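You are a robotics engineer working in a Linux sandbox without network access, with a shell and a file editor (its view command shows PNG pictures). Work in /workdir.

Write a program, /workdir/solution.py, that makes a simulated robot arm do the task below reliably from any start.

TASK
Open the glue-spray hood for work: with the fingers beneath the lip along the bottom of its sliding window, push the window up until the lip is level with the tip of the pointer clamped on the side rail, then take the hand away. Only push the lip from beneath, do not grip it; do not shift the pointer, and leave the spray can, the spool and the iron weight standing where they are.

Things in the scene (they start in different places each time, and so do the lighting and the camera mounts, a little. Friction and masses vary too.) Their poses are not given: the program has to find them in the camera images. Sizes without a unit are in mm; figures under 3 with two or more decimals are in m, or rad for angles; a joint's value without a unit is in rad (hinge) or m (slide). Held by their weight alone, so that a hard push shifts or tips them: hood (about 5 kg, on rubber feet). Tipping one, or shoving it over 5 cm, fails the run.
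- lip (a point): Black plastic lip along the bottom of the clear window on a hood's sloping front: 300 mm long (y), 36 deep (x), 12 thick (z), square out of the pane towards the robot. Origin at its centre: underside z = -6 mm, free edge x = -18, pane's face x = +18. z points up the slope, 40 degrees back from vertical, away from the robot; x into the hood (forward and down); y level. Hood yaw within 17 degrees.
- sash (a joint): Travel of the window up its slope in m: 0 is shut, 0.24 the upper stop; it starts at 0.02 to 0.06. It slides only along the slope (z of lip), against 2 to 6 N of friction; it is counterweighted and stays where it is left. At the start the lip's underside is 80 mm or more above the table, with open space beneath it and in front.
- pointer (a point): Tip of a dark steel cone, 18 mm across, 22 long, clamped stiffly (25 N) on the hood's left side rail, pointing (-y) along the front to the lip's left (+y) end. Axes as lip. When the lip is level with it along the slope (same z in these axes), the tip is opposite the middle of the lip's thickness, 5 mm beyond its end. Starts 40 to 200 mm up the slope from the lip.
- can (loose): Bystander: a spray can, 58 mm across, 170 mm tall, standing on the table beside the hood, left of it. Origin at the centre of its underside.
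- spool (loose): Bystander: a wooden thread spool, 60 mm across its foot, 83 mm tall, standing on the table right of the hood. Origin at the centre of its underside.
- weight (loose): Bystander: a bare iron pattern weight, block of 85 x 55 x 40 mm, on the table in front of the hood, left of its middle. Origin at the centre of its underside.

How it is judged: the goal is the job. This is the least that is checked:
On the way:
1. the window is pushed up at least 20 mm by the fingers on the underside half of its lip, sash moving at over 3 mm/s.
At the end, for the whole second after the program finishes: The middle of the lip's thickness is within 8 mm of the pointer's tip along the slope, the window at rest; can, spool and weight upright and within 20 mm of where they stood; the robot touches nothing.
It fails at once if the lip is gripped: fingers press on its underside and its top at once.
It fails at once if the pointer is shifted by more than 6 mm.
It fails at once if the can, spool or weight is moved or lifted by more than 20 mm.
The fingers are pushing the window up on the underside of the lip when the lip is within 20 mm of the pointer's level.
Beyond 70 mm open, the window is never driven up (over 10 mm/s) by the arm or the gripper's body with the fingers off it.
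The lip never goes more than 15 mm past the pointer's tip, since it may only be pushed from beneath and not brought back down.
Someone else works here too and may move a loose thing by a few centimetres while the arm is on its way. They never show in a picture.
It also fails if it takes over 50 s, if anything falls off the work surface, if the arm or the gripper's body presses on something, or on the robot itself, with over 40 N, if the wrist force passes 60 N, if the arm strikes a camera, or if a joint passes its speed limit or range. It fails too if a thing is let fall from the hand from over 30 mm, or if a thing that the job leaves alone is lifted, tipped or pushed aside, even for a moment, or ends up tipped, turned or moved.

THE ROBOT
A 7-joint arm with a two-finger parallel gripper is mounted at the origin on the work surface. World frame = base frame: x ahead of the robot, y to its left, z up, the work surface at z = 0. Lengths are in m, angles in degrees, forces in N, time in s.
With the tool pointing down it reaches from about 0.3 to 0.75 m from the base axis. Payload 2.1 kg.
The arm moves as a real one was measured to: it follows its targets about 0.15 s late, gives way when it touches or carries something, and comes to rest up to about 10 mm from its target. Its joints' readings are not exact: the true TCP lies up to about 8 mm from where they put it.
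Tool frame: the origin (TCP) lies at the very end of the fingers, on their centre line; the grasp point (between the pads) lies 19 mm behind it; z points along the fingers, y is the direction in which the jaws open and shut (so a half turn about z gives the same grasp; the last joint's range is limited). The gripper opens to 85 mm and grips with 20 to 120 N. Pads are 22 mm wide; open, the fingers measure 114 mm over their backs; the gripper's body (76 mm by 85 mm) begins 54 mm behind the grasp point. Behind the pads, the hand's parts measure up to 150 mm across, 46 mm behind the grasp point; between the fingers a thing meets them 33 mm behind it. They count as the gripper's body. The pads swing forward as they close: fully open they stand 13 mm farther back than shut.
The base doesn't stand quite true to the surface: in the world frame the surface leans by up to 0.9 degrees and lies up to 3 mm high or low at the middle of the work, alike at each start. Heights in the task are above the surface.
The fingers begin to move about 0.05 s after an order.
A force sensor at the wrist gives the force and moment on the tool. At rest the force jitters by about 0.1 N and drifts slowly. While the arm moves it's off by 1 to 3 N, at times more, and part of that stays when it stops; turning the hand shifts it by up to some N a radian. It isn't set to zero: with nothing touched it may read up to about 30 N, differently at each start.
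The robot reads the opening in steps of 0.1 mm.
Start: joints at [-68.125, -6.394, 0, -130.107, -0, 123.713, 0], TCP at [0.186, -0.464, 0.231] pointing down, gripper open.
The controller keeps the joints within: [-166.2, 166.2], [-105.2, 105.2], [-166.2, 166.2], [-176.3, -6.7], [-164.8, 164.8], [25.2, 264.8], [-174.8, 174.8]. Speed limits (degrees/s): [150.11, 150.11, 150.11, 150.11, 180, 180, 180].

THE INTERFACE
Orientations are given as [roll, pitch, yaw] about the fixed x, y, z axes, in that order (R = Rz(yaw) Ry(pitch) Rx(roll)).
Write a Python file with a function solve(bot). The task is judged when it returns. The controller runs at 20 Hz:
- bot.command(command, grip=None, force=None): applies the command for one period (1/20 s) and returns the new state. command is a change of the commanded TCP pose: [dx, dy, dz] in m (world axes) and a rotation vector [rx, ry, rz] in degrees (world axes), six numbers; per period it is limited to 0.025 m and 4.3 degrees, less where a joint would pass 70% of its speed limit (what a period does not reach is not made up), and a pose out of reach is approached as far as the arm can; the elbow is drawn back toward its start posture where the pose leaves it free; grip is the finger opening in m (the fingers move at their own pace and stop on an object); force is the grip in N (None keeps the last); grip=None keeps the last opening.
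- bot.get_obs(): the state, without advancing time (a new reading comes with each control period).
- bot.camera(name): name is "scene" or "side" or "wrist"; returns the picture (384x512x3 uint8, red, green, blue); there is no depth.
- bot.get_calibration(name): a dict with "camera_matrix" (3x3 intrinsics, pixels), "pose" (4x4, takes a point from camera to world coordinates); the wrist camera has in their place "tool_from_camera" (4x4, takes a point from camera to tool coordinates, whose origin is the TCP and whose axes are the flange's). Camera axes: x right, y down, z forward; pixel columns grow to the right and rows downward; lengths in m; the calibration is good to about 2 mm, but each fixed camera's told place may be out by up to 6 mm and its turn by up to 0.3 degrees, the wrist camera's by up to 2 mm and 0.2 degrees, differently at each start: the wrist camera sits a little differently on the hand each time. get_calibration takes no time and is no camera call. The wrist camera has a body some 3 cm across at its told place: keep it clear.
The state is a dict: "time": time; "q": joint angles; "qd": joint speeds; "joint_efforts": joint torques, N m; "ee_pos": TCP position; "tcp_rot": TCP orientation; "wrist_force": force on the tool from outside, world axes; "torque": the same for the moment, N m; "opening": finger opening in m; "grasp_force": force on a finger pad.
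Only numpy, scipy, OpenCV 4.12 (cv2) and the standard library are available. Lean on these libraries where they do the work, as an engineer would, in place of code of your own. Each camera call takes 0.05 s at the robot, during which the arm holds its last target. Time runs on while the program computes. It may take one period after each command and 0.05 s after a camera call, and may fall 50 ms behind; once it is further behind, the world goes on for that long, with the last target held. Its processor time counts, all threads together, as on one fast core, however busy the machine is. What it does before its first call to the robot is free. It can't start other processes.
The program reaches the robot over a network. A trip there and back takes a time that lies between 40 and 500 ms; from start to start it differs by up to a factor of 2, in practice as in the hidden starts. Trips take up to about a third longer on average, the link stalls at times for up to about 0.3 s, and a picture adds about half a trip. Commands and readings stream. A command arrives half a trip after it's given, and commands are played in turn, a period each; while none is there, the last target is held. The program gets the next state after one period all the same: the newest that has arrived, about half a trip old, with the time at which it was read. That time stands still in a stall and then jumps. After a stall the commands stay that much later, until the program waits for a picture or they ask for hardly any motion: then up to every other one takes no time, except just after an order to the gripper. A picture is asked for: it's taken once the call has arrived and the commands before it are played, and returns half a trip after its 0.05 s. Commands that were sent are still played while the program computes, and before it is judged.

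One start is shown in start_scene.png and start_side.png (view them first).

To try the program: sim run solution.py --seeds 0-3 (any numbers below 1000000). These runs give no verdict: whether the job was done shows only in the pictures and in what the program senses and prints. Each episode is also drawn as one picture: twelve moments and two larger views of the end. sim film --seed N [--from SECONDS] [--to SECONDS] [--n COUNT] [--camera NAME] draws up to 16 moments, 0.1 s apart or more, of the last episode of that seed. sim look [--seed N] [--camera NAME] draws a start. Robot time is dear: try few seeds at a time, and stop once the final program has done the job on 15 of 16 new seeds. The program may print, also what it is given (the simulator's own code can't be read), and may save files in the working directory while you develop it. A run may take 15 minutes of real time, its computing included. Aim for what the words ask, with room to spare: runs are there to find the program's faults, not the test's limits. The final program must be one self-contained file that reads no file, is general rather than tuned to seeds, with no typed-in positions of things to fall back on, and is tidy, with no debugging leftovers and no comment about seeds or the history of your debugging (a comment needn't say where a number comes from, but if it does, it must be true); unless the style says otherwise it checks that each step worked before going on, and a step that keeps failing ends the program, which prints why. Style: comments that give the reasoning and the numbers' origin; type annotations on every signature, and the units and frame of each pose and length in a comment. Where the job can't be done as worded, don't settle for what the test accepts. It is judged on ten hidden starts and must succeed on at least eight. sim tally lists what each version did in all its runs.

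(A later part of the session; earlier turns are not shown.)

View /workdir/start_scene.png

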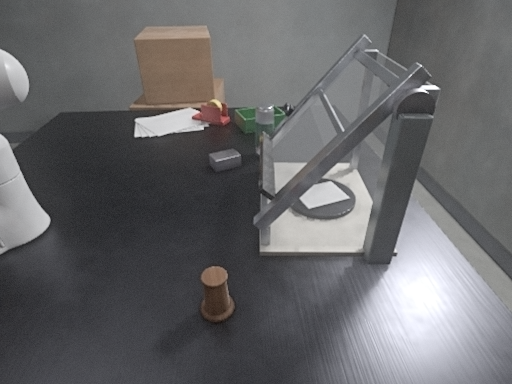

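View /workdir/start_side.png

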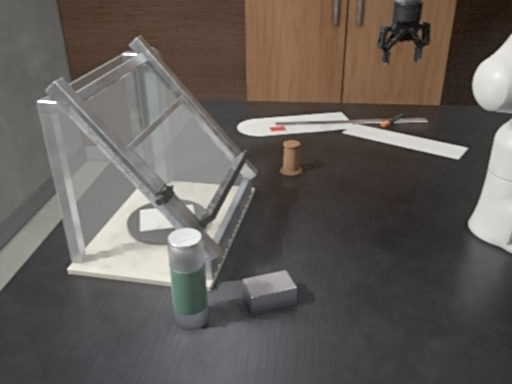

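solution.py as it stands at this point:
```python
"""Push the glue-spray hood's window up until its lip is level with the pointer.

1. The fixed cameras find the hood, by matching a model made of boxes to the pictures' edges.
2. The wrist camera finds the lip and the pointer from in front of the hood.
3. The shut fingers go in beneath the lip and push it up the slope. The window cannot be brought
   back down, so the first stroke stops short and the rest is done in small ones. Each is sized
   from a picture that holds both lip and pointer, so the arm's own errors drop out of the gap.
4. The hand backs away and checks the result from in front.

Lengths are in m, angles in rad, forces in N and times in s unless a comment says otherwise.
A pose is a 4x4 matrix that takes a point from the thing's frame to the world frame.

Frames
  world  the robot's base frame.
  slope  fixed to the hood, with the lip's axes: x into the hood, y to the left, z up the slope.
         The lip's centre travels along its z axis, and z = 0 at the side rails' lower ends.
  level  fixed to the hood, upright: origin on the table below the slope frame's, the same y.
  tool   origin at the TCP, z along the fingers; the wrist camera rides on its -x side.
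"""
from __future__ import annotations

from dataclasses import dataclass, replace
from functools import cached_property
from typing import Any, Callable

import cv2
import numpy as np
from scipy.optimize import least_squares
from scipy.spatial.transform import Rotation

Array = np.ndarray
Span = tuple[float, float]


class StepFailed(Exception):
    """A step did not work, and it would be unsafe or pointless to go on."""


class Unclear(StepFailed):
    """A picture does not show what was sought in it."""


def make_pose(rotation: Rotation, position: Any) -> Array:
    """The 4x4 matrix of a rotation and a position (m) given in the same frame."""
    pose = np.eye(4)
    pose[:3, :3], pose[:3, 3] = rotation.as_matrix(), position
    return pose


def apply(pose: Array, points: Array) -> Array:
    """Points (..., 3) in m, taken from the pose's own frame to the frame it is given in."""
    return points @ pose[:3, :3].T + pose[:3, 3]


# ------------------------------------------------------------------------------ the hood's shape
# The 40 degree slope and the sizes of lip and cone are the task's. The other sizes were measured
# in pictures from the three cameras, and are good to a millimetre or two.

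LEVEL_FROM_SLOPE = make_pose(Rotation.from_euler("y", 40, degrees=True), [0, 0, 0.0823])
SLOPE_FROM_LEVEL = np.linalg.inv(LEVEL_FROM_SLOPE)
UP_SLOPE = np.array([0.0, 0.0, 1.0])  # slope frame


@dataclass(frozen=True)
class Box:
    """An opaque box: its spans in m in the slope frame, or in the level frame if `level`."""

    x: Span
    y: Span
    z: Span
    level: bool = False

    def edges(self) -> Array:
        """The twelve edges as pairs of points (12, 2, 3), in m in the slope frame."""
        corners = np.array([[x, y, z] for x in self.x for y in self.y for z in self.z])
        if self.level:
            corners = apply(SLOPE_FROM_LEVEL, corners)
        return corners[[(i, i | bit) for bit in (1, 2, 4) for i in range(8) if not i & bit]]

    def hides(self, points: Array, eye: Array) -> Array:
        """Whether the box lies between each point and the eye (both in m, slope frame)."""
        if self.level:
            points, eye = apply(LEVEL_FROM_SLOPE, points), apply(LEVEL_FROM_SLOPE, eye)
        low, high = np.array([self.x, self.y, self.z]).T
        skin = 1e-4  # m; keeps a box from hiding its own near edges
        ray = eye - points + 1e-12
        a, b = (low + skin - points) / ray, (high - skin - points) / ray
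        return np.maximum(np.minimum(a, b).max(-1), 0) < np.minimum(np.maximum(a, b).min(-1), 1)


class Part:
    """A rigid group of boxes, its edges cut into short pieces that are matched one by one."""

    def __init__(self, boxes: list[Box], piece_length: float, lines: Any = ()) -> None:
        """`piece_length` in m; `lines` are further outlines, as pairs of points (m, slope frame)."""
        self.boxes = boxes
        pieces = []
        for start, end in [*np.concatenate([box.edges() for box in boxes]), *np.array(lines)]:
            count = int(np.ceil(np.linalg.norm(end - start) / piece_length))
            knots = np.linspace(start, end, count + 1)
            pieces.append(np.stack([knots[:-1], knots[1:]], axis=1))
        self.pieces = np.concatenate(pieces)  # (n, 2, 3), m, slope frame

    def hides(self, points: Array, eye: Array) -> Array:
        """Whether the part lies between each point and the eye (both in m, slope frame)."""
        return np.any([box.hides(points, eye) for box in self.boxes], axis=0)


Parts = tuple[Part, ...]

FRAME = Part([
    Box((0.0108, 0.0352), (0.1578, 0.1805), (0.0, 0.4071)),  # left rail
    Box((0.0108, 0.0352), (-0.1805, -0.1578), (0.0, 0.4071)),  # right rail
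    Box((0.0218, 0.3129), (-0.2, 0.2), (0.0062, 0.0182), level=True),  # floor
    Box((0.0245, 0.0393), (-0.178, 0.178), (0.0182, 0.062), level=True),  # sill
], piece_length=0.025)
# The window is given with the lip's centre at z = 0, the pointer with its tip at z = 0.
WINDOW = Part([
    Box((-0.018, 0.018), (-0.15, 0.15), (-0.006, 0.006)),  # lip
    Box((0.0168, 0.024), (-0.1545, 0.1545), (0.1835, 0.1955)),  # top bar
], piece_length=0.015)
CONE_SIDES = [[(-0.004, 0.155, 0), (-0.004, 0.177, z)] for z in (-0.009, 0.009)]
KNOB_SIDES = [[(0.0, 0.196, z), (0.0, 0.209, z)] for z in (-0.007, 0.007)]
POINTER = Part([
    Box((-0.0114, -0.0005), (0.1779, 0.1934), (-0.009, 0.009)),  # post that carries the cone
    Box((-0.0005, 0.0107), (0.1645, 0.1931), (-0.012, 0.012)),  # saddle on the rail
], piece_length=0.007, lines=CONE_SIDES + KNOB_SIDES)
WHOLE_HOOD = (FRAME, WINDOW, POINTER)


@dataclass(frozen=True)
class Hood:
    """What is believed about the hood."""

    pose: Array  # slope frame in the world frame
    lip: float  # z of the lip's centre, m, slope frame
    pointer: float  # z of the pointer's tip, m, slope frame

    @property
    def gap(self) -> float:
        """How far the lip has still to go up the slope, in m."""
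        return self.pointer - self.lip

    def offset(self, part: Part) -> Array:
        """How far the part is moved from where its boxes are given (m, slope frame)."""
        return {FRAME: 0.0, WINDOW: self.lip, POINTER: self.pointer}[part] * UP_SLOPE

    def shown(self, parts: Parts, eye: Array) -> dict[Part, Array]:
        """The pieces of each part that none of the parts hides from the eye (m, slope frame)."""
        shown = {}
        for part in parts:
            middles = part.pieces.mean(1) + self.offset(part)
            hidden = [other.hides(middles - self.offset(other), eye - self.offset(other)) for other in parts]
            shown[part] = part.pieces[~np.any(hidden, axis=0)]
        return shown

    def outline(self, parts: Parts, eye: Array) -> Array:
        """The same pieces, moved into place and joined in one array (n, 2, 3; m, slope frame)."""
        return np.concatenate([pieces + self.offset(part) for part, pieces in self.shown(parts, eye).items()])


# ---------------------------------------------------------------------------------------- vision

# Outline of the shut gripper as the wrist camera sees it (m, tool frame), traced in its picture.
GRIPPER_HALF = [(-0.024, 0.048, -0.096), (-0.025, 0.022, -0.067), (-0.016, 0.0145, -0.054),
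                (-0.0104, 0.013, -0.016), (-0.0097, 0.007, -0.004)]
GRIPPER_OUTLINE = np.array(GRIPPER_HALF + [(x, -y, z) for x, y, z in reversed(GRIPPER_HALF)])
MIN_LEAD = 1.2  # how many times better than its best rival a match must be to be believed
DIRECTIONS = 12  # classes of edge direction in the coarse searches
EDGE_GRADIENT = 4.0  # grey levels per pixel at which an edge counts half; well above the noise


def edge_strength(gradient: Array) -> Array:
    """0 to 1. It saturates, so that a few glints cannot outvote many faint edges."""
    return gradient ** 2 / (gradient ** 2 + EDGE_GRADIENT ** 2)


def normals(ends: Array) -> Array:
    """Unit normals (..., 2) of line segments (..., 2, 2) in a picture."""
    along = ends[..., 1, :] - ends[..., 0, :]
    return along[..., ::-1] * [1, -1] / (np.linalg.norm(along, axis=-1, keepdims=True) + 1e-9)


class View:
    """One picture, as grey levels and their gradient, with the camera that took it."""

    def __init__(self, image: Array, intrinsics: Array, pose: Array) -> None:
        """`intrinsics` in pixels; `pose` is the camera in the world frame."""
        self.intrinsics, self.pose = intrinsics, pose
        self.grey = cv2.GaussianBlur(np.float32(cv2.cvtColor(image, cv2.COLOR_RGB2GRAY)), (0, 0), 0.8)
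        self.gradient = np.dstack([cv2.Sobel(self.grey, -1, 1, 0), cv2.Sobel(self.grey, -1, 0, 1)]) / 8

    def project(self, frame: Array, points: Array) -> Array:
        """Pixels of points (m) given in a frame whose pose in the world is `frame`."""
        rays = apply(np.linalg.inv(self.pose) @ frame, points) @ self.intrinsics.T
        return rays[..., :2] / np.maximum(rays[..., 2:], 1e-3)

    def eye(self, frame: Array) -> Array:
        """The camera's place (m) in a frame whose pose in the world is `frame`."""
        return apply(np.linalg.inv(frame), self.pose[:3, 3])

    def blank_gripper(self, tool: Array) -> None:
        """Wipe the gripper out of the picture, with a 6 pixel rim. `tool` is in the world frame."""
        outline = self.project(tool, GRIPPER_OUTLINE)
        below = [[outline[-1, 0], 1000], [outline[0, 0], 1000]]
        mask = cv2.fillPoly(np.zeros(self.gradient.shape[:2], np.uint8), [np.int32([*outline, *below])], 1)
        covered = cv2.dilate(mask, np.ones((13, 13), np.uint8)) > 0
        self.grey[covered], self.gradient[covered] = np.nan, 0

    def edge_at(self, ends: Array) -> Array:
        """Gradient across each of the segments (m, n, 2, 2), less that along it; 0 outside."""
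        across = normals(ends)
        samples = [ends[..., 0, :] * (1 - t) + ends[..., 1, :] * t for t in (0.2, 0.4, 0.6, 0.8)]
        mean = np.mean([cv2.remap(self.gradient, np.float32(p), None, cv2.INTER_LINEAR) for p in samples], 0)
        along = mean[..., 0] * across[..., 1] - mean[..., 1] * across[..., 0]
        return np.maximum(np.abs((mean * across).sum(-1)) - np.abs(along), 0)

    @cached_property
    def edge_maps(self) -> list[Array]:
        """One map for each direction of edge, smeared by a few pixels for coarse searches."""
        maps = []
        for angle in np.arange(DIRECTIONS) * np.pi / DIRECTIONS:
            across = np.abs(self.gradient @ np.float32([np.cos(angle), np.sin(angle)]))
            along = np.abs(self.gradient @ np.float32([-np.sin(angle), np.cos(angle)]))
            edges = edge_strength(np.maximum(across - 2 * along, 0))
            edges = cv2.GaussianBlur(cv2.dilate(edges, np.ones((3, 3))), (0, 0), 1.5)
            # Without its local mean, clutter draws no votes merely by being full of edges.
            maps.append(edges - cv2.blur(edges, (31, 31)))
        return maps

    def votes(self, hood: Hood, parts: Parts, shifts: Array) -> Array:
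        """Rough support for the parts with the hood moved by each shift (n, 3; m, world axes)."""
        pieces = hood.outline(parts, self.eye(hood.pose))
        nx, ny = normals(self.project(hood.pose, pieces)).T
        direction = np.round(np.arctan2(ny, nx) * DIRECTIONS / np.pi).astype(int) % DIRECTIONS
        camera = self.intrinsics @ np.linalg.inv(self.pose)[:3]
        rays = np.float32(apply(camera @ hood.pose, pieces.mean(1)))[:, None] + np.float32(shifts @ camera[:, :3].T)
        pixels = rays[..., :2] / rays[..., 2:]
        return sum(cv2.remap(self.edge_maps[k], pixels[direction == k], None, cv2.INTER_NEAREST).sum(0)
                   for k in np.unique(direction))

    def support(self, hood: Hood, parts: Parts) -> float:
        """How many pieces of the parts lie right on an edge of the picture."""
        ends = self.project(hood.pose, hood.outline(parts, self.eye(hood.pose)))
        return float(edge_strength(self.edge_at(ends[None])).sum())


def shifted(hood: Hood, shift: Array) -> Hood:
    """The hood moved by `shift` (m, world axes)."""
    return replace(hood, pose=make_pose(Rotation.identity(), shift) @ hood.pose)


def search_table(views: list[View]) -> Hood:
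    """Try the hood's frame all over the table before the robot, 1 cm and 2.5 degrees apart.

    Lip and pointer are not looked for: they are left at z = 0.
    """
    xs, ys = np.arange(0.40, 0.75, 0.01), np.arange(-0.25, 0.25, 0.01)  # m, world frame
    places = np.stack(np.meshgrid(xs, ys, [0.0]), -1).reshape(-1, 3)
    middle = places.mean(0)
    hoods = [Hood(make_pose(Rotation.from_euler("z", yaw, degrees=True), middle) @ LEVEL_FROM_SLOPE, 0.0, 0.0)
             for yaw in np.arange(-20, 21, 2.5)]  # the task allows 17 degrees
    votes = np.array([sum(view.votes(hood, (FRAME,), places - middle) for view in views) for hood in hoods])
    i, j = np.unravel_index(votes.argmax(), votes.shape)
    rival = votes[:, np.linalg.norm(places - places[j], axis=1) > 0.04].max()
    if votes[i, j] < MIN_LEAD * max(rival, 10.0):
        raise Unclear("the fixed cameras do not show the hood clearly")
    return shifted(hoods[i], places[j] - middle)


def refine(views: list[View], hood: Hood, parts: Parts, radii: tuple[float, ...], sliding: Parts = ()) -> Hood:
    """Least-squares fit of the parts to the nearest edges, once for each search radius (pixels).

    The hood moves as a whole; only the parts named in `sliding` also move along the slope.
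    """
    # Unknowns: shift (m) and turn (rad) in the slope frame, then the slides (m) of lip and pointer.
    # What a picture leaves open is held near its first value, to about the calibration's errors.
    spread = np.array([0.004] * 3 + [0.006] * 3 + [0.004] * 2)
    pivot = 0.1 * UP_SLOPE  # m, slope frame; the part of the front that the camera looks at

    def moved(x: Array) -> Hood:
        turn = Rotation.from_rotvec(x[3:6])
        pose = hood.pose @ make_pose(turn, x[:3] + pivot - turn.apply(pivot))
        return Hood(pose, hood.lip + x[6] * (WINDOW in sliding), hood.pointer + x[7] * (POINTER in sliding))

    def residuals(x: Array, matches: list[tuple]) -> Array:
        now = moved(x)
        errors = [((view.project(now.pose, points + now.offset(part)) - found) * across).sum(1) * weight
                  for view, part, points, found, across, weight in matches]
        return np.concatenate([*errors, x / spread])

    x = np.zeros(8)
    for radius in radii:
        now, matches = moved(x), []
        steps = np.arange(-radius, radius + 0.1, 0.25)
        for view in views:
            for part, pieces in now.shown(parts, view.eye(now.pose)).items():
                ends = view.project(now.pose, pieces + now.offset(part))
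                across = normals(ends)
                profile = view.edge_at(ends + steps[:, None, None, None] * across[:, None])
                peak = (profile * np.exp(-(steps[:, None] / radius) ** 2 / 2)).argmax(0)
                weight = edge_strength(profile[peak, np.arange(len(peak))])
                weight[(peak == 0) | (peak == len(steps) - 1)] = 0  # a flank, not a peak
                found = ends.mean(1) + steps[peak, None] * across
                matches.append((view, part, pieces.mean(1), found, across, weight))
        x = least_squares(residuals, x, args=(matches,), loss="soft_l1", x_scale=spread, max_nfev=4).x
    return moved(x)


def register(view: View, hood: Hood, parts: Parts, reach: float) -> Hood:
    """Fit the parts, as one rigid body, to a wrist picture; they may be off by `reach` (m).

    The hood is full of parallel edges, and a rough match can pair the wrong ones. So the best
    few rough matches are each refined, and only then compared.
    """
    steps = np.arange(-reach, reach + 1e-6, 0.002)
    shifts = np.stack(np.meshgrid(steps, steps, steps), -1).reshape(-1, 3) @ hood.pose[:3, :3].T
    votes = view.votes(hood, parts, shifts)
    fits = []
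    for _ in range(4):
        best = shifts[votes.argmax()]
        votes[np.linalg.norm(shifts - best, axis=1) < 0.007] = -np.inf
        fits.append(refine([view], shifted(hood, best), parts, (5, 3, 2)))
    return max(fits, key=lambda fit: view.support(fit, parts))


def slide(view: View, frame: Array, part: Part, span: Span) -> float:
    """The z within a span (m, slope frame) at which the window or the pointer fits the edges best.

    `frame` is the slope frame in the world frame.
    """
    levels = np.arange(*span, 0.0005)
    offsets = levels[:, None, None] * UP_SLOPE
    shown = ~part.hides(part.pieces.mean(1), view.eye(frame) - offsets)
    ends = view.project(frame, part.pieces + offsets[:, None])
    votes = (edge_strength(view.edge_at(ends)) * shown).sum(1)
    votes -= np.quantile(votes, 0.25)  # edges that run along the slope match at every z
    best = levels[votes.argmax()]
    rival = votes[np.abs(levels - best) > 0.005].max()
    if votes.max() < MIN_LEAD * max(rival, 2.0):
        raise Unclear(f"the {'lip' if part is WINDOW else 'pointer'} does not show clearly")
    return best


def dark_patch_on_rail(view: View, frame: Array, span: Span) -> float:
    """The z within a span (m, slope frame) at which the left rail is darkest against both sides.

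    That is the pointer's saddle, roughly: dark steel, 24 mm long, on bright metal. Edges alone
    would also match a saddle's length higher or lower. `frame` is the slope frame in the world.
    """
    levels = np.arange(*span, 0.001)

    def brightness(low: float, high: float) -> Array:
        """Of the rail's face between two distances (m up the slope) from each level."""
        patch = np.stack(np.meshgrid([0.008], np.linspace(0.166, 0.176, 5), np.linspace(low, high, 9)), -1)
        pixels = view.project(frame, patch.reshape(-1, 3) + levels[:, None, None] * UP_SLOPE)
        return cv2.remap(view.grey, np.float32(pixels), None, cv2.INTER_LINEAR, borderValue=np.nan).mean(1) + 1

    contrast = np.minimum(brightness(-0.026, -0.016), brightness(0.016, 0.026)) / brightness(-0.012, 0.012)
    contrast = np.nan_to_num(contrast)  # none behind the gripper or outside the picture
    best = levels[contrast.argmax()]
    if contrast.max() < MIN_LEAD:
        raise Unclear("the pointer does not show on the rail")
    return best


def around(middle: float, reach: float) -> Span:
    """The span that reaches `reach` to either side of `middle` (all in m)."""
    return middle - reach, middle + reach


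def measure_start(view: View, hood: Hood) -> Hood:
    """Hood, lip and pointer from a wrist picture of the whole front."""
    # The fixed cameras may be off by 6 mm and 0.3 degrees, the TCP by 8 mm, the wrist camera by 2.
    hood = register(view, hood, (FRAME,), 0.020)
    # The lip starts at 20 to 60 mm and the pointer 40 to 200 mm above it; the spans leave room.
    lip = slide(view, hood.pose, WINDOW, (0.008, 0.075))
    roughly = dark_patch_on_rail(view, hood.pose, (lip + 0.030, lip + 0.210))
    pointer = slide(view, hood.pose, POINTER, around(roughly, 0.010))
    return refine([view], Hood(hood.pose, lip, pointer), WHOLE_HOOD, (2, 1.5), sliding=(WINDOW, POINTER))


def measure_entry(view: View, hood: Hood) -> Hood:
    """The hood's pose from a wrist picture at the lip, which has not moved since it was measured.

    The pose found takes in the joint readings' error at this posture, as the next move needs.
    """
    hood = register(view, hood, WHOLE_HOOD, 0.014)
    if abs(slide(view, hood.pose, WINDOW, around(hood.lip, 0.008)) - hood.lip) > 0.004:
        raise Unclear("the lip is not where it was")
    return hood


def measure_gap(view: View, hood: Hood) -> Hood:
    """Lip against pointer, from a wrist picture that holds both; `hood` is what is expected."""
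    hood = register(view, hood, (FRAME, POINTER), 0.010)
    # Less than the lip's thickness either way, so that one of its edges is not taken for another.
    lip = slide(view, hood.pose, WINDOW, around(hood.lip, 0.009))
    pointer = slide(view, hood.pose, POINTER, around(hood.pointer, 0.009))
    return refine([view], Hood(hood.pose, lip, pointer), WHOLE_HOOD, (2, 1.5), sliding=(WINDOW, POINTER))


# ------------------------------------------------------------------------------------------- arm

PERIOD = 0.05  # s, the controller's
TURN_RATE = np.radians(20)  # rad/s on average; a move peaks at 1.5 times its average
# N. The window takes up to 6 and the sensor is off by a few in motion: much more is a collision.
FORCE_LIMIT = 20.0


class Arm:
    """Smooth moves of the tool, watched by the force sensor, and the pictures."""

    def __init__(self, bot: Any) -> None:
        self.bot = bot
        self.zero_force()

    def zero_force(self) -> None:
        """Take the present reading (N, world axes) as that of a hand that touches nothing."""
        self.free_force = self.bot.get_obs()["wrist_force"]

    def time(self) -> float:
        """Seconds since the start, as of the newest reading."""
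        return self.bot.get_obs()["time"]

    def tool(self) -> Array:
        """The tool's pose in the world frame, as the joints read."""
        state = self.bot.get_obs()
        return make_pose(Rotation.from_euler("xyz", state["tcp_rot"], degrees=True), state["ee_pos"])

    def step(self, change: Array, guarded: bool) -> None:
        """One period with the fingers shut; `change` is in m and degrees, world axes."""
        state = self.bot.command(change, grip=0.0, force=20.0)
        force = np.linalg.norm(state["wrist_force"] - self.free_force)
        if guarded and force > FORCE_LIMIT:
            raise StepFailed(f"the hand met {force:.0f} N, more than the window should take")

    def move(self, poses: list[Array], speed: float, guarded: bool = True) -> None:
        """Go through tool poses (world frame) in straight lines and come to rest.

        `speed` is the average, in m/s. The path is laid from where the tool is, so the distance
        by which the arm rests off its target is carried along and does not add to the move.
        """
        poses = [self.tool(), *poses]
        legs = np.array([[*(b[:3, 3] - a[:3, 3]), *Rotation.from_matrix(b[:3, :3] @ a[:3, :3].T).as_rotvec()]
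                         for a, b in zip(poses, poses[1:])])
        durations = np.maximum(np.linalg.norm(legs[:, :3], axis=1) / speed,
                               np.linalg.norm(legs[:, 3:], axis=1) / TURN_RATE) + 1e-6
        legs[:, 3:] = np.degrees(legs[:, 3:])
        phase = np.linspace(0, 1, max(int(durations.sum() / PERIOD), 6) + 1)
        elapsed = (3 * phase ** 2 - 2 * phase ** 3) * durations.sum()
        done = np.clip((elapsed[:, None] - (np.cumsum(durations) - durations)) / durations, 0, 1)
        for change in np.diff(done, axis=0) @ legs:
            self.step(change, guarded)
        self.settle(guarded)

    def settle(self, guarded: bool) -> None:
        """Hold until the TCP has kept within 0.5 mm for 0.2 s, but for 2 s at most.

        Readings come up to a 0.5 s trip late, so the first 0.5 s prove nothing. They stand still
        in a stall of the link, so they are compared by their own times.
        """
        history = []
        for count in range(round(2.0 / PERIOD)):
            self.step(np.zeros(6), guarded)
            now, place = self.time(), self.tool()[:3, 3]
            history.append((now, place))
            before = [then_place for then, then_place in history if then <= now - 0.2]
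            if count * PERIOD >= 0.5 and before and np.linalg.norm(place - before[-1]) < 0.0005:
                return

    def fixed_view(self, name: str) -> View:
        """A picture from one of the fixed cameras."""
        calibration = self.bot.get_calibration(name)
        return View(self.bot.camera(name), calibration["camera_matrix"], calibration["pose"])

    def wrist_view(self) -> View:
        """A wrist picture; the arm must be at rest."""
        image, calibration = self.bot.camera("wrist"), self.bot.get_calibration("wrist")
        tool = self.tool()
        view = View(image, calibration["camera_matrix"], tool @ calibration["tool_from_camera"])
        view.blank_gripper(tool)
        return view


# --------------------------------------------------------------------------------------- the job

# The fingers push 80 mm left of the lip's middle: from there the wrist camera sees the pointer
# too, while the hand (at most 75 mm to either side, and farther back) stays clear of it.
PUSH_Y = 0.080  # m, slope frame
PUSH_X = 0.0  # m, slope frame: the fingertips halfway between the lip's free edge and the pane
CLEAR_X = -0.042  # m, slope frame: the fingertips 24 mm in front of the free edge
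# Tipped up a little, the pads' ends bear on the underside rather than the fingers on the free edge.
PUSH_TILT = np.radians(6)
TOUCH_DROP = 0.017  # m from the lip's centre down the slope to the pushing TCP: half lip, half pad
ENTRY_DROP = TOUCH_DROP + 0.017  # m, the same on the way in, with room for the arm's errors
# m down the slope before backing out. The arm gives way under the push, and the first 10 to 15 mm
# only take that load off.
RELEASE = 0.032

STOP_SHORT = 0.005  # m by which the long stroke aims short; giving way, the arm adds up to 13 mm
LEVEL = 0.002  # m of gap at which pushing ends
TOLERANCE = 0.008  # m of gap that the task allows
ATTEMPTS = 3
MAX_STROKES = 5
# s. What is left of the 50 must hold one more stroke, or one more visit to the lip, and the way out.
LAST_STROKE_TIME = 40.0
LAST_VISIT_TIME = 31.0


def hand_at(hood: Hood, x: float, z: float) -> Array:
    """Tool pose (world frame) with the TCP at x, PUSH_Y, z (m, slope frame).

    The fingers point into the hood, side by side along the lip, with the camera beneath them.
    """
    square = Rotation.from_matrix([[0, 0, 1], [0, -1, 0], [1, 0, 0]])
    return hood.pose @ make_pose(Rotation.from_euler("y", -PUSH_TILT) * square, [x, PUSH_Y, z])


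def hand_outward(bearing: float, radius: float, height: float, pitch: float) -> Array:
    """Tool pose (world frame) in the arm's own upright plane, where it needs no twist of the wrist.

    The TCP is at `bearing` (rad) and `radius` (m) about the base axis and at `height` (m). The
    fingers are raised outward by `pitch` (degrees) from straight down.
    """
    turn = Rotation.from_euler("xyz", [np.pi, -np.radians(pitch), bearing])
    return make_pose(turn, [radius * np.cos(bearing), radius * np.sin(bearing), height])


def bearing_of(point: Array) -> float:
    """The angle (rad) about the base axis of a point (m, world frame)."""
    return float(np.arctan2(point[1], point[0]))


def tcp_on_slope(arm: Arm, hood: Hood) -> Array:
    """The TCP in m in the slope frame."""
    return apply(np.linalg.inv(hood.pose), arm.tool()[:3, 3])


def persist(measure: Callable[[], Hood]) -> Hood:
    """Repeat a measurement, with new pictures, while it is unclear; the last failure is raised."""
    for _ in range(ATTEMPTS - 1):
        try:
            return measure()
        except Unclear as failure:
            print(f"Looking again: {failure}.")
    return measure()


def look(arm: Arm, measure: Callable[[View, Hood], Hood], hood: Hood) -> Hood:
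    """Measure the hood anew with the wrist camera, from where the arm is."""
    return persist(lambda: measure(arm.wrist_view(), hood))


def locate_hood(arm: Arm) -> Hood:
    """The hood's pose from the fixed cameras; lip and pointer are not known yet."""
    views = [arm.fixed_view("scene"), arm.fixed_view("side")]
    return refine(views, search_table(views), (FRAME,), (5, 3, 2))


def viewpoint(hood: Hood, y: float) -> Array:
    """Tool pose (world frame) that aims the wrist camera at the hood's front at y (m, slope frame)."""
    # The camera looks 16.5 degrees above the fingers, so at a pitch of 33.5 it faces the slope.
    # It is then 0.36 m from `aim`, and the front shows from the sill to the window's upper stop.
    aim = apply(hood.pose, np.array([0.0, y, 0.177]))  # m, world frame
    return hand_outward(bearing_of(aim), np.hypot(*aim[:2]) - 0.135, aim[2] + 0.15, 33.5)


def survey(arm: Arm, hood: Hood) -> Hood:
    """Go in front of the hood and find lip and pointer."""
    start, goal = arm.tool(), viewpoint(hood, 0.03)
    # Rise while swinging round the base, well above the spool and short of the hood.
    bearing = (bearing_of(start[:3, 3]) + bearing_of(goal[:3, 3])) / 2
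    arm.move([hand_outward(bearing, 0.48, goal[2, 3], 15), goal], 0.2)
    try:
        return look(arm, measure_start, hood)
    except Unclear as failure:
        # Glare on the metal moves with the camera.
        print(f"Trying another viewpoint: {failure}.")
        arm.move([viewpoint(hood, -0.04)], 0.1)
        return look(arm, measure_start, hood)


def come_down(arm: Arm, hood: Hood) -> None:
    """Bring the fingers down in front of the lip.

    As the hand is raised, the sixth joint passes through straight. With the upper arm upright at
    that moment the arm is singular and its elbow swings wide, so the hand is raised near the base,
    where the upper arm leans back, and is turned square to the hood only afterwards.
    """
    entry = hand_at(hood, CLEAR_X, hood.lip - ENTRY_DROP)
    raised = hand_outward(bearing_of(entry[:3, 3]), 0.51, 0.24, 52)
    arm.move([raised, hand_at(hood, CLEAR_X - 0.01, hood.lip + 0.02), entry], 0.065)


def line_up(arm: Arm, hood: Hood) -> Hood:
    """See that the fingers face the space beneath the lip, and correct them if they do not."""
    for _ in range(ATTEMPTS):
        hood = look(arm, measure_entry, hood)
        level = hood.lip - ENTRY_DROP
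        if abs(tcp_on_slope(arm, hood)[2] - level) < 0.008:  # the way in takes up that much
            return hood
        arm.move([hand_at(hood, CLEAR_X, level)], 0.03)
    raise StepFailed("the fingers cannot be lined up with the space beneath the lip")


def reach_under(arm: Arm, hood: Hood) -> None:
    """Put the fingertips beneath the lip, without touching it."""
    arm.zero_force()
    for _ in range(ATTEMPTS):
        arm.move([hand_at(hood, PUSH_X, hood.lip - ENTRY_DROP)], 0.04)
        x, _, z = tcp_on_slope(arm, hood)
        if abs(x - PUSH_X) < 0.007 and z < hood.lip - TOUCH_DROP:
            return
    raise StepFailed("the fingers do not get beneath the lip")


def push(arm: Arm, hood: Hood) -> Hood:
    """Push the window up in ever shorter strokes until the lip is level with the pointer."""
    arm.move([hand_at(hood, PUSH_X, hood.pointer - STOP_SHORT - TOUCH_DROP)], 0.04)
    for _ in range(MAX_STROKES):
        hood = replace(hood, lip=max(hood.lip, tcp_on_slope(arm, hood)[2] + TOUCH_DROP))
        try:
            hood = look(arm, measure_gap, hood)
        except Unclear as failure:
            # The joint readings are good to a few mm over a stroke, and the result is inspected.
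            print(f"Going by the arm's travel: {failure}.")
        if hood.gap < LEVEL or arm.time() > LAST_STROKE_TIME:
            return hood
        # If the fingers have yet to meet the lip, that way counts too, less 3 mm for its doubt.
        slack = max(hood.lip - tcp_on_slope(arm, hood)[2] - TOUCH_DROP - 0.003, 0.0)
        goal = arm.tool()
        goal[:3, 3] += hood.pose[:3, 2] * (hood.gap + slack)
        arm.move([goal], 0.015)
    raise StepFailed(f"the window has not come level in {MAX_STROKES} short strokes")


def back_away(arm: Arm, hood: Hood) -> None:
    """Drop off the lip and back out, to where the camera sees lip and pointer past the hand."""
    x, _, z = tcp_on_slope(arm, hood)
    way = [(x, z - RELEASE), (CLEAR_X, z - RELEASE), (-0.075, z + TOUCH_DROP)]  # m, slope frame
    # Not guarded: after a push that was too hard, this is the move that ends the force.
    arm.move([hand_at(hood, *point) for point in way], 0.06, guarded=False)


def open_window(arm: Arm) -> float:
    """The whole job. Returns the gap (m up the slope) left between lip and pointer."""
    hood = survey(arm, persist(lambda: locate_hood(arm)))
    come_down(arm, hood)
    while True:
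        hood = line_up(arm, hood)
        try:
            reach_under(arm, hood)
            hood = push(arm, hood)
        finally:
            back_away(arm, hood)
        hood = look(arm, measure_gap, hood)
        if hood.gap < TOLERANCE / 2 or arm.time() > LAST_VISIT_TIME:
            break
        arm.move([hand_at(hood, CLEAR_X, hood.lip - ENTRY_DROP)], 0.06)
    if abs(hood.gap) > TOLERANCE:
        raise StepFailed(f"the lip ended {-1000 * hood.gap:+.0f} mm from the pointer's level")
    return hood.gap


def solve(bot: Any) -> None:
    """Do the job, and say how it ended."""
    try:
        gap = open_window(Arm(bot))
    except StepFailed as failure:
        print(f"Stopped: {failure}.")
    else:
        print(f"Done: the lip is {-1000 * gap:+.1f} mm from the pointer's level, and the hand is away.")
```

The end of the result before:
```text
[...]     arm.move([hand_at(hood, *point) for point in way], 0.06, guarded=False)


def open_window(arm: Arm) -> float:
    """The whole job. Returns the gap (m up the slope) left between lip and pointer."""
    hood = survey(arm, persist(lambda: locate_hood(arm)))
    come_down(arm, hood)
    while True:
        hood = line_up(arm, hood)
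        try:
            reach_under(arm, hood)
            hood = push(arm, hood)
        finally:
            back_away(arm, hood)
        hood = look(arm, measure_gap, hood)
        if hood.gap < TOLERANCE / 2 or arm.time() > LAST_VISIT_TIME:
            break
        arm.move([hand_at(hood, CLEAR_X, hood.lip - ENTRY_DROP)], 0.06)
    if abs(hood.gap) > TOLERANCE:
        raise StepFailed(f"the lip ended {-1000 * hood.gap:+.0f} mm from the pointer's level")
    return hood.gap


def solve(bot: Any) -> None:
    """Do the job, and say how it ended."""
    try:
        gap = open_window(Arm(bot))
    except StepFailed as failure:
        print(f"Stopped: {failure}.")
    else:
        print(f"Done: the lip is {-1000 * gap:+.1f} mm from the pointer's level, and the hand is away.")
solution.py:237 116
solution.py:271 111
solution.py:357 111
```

```bash
cd /workdir; python3 - <<'E'
s=open('solution.py').read()
def R(a,b):
    global s
    assert a in s,a
    s=s.replace(a,b)
R('''        rays = np.float32(apply(camera @ hood.pose, pieces.mean(1)))[:, None] + np.float32(shifts @ camera[:, :3].T)
''','''        rays = np.float32(apply(camera @ hood.pose, pieces.mean(1)))
        rays = rays[:, None] + np.float32(shifts @ camera[:, :3].T)
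''')
R("def refine(views: list[View], hood: Hood, parts: Parts, radii: tuple[float, ...], sliding: Parts = ()) -> Hood:","def refine(views: list[View], hood: Hood, parts: Parts, radii: tuple[float, ...],\n           sliding: Parts = ()) -> Hood:")
R('''        pixels = view.project(frame, patch.reshape(-1, 3) + levels[:, None, None] * UP_SLOPE)
        return cv2.remap(view.grey, np.float32(pixels), None, cv2.INTER_LINEAR, borderValue=np.nan).mean(1) + 1
''','''        pixels = np.float32(view.project(frame, patch.reshape(-1, 3) + levels[:, None, None] * UP_SLOPE))
        return cv2.remap(view.grey, pixels, None, cv2.INTER_LINEAR, borderValue=np.nan).mean(1) + 1
''')
R('''        """One period with the fingers shut; `change` is in m and degrees, world axes."""
        state = self.bot.command(change, grip=0.0, force=20.0)
''','''        """One period of motion; `change` is in m and degrees, world axes."""
        state = self.bot.command(change)
''')
R('''    def step(self,''','''    def shut_fingers(self) -> None:
        """Order the fingers shut, with the least grip. They close while the arm moves on."""
        self.bot.command(np.zeros(6), grip=0.0, force=20.0)

    def fingers_are_shut(self) -> bool:
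        """Whether the opening is under 2 mm."""
        return self.bot.get_obs()["opening"] < 0.002

    def step(self,''')
R('''    hood = survey(arm, persist(lambda: locate_hood(arm)))
''','''    hood = persist(lambda: locate_hood(arm))
    arm.shut_fingers()
    hood = survey(arm, hood)
    if not arm.fingers_are_shut():
        raise StepFailed("the fingers have not shut")
''')
R("4. The hand backs away and checks the result from in front.","4. The hand backs away and checks the result. If the lip is still too low, it goes in again.")
R("Readings come up to a 0.5 s trip late, so the first 0.5 s prove nothing. They stand still\n        in a stall of the link, so they are compared by their own times.","A move shows in the readings a trip late, up to 0.5 s, so the first 0.5 s prove nothing.\n        They stand still in a stall of the link, so they are compared by their own times.")
open('solution.py','w').write(s)
E
cat solution.py > dev/fault.py; cat >> dev/fault.py <<'E'

_ms,_mg,_push=measure_start,measure_gap,push
_n={'s':0,'p':0,'blind':False}
def measure_start(v,h):
    _n['s']+=1
    if _n['s']<=3: raise Unclear('injected')
    return _ms(v,h)
def measure_gap(v,h):
    if _n['blind']: raise Unclear('injected')
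    h=_mg(v,h);print('gap',round(h.gap,4));return h
def push(arm,h):
    _n['p']+=1
    if _n['p']>1: return _push(arm,h)
    _n['blind']=True;g=_push(arm,replace(h,pointer=h.pointer-.008));_n['blind']=False
    print('believed gap',round(g.gap+.008,4),arm.time())
    return replace(g,pointer=h.pointer)
E
sim run dev/fault.py --seeds 9; python3 -c "
import pickle;l,p=pickle.load(open('rec/0.41101.pkl','rb'));print(l[-1][1]['opening'])"
```

```text
seed 9: ran (35.53 s, 1.21 s of it while the program computed)
  peaks (forces smoothed over 0.04 s; joint_speed as a share of its limit): {'wrist_N': 5.79, 'joint_speed': 0.25}
  printed:
    Looking again: injected.
    Looking again: injected.
    Trying another viewpoint: injected.
    Looking again: injected.
    Looking again: injected.
    Going by the arm's travel: injected.
    Looking again: injected.
    Looking again: injected.
    Going by the arm's travel: injected.
    believed gap 0.0075 21.3
    gap 0.008
    gap 0.0064
    gap 0.0004
    gap 0.0003
    Done: the lip is -0.3 mm from the pointer's level, and the hand is away.
seed 9 drawn, picture: /workdir/pics/film_24_9.png
1 run
0.0
```

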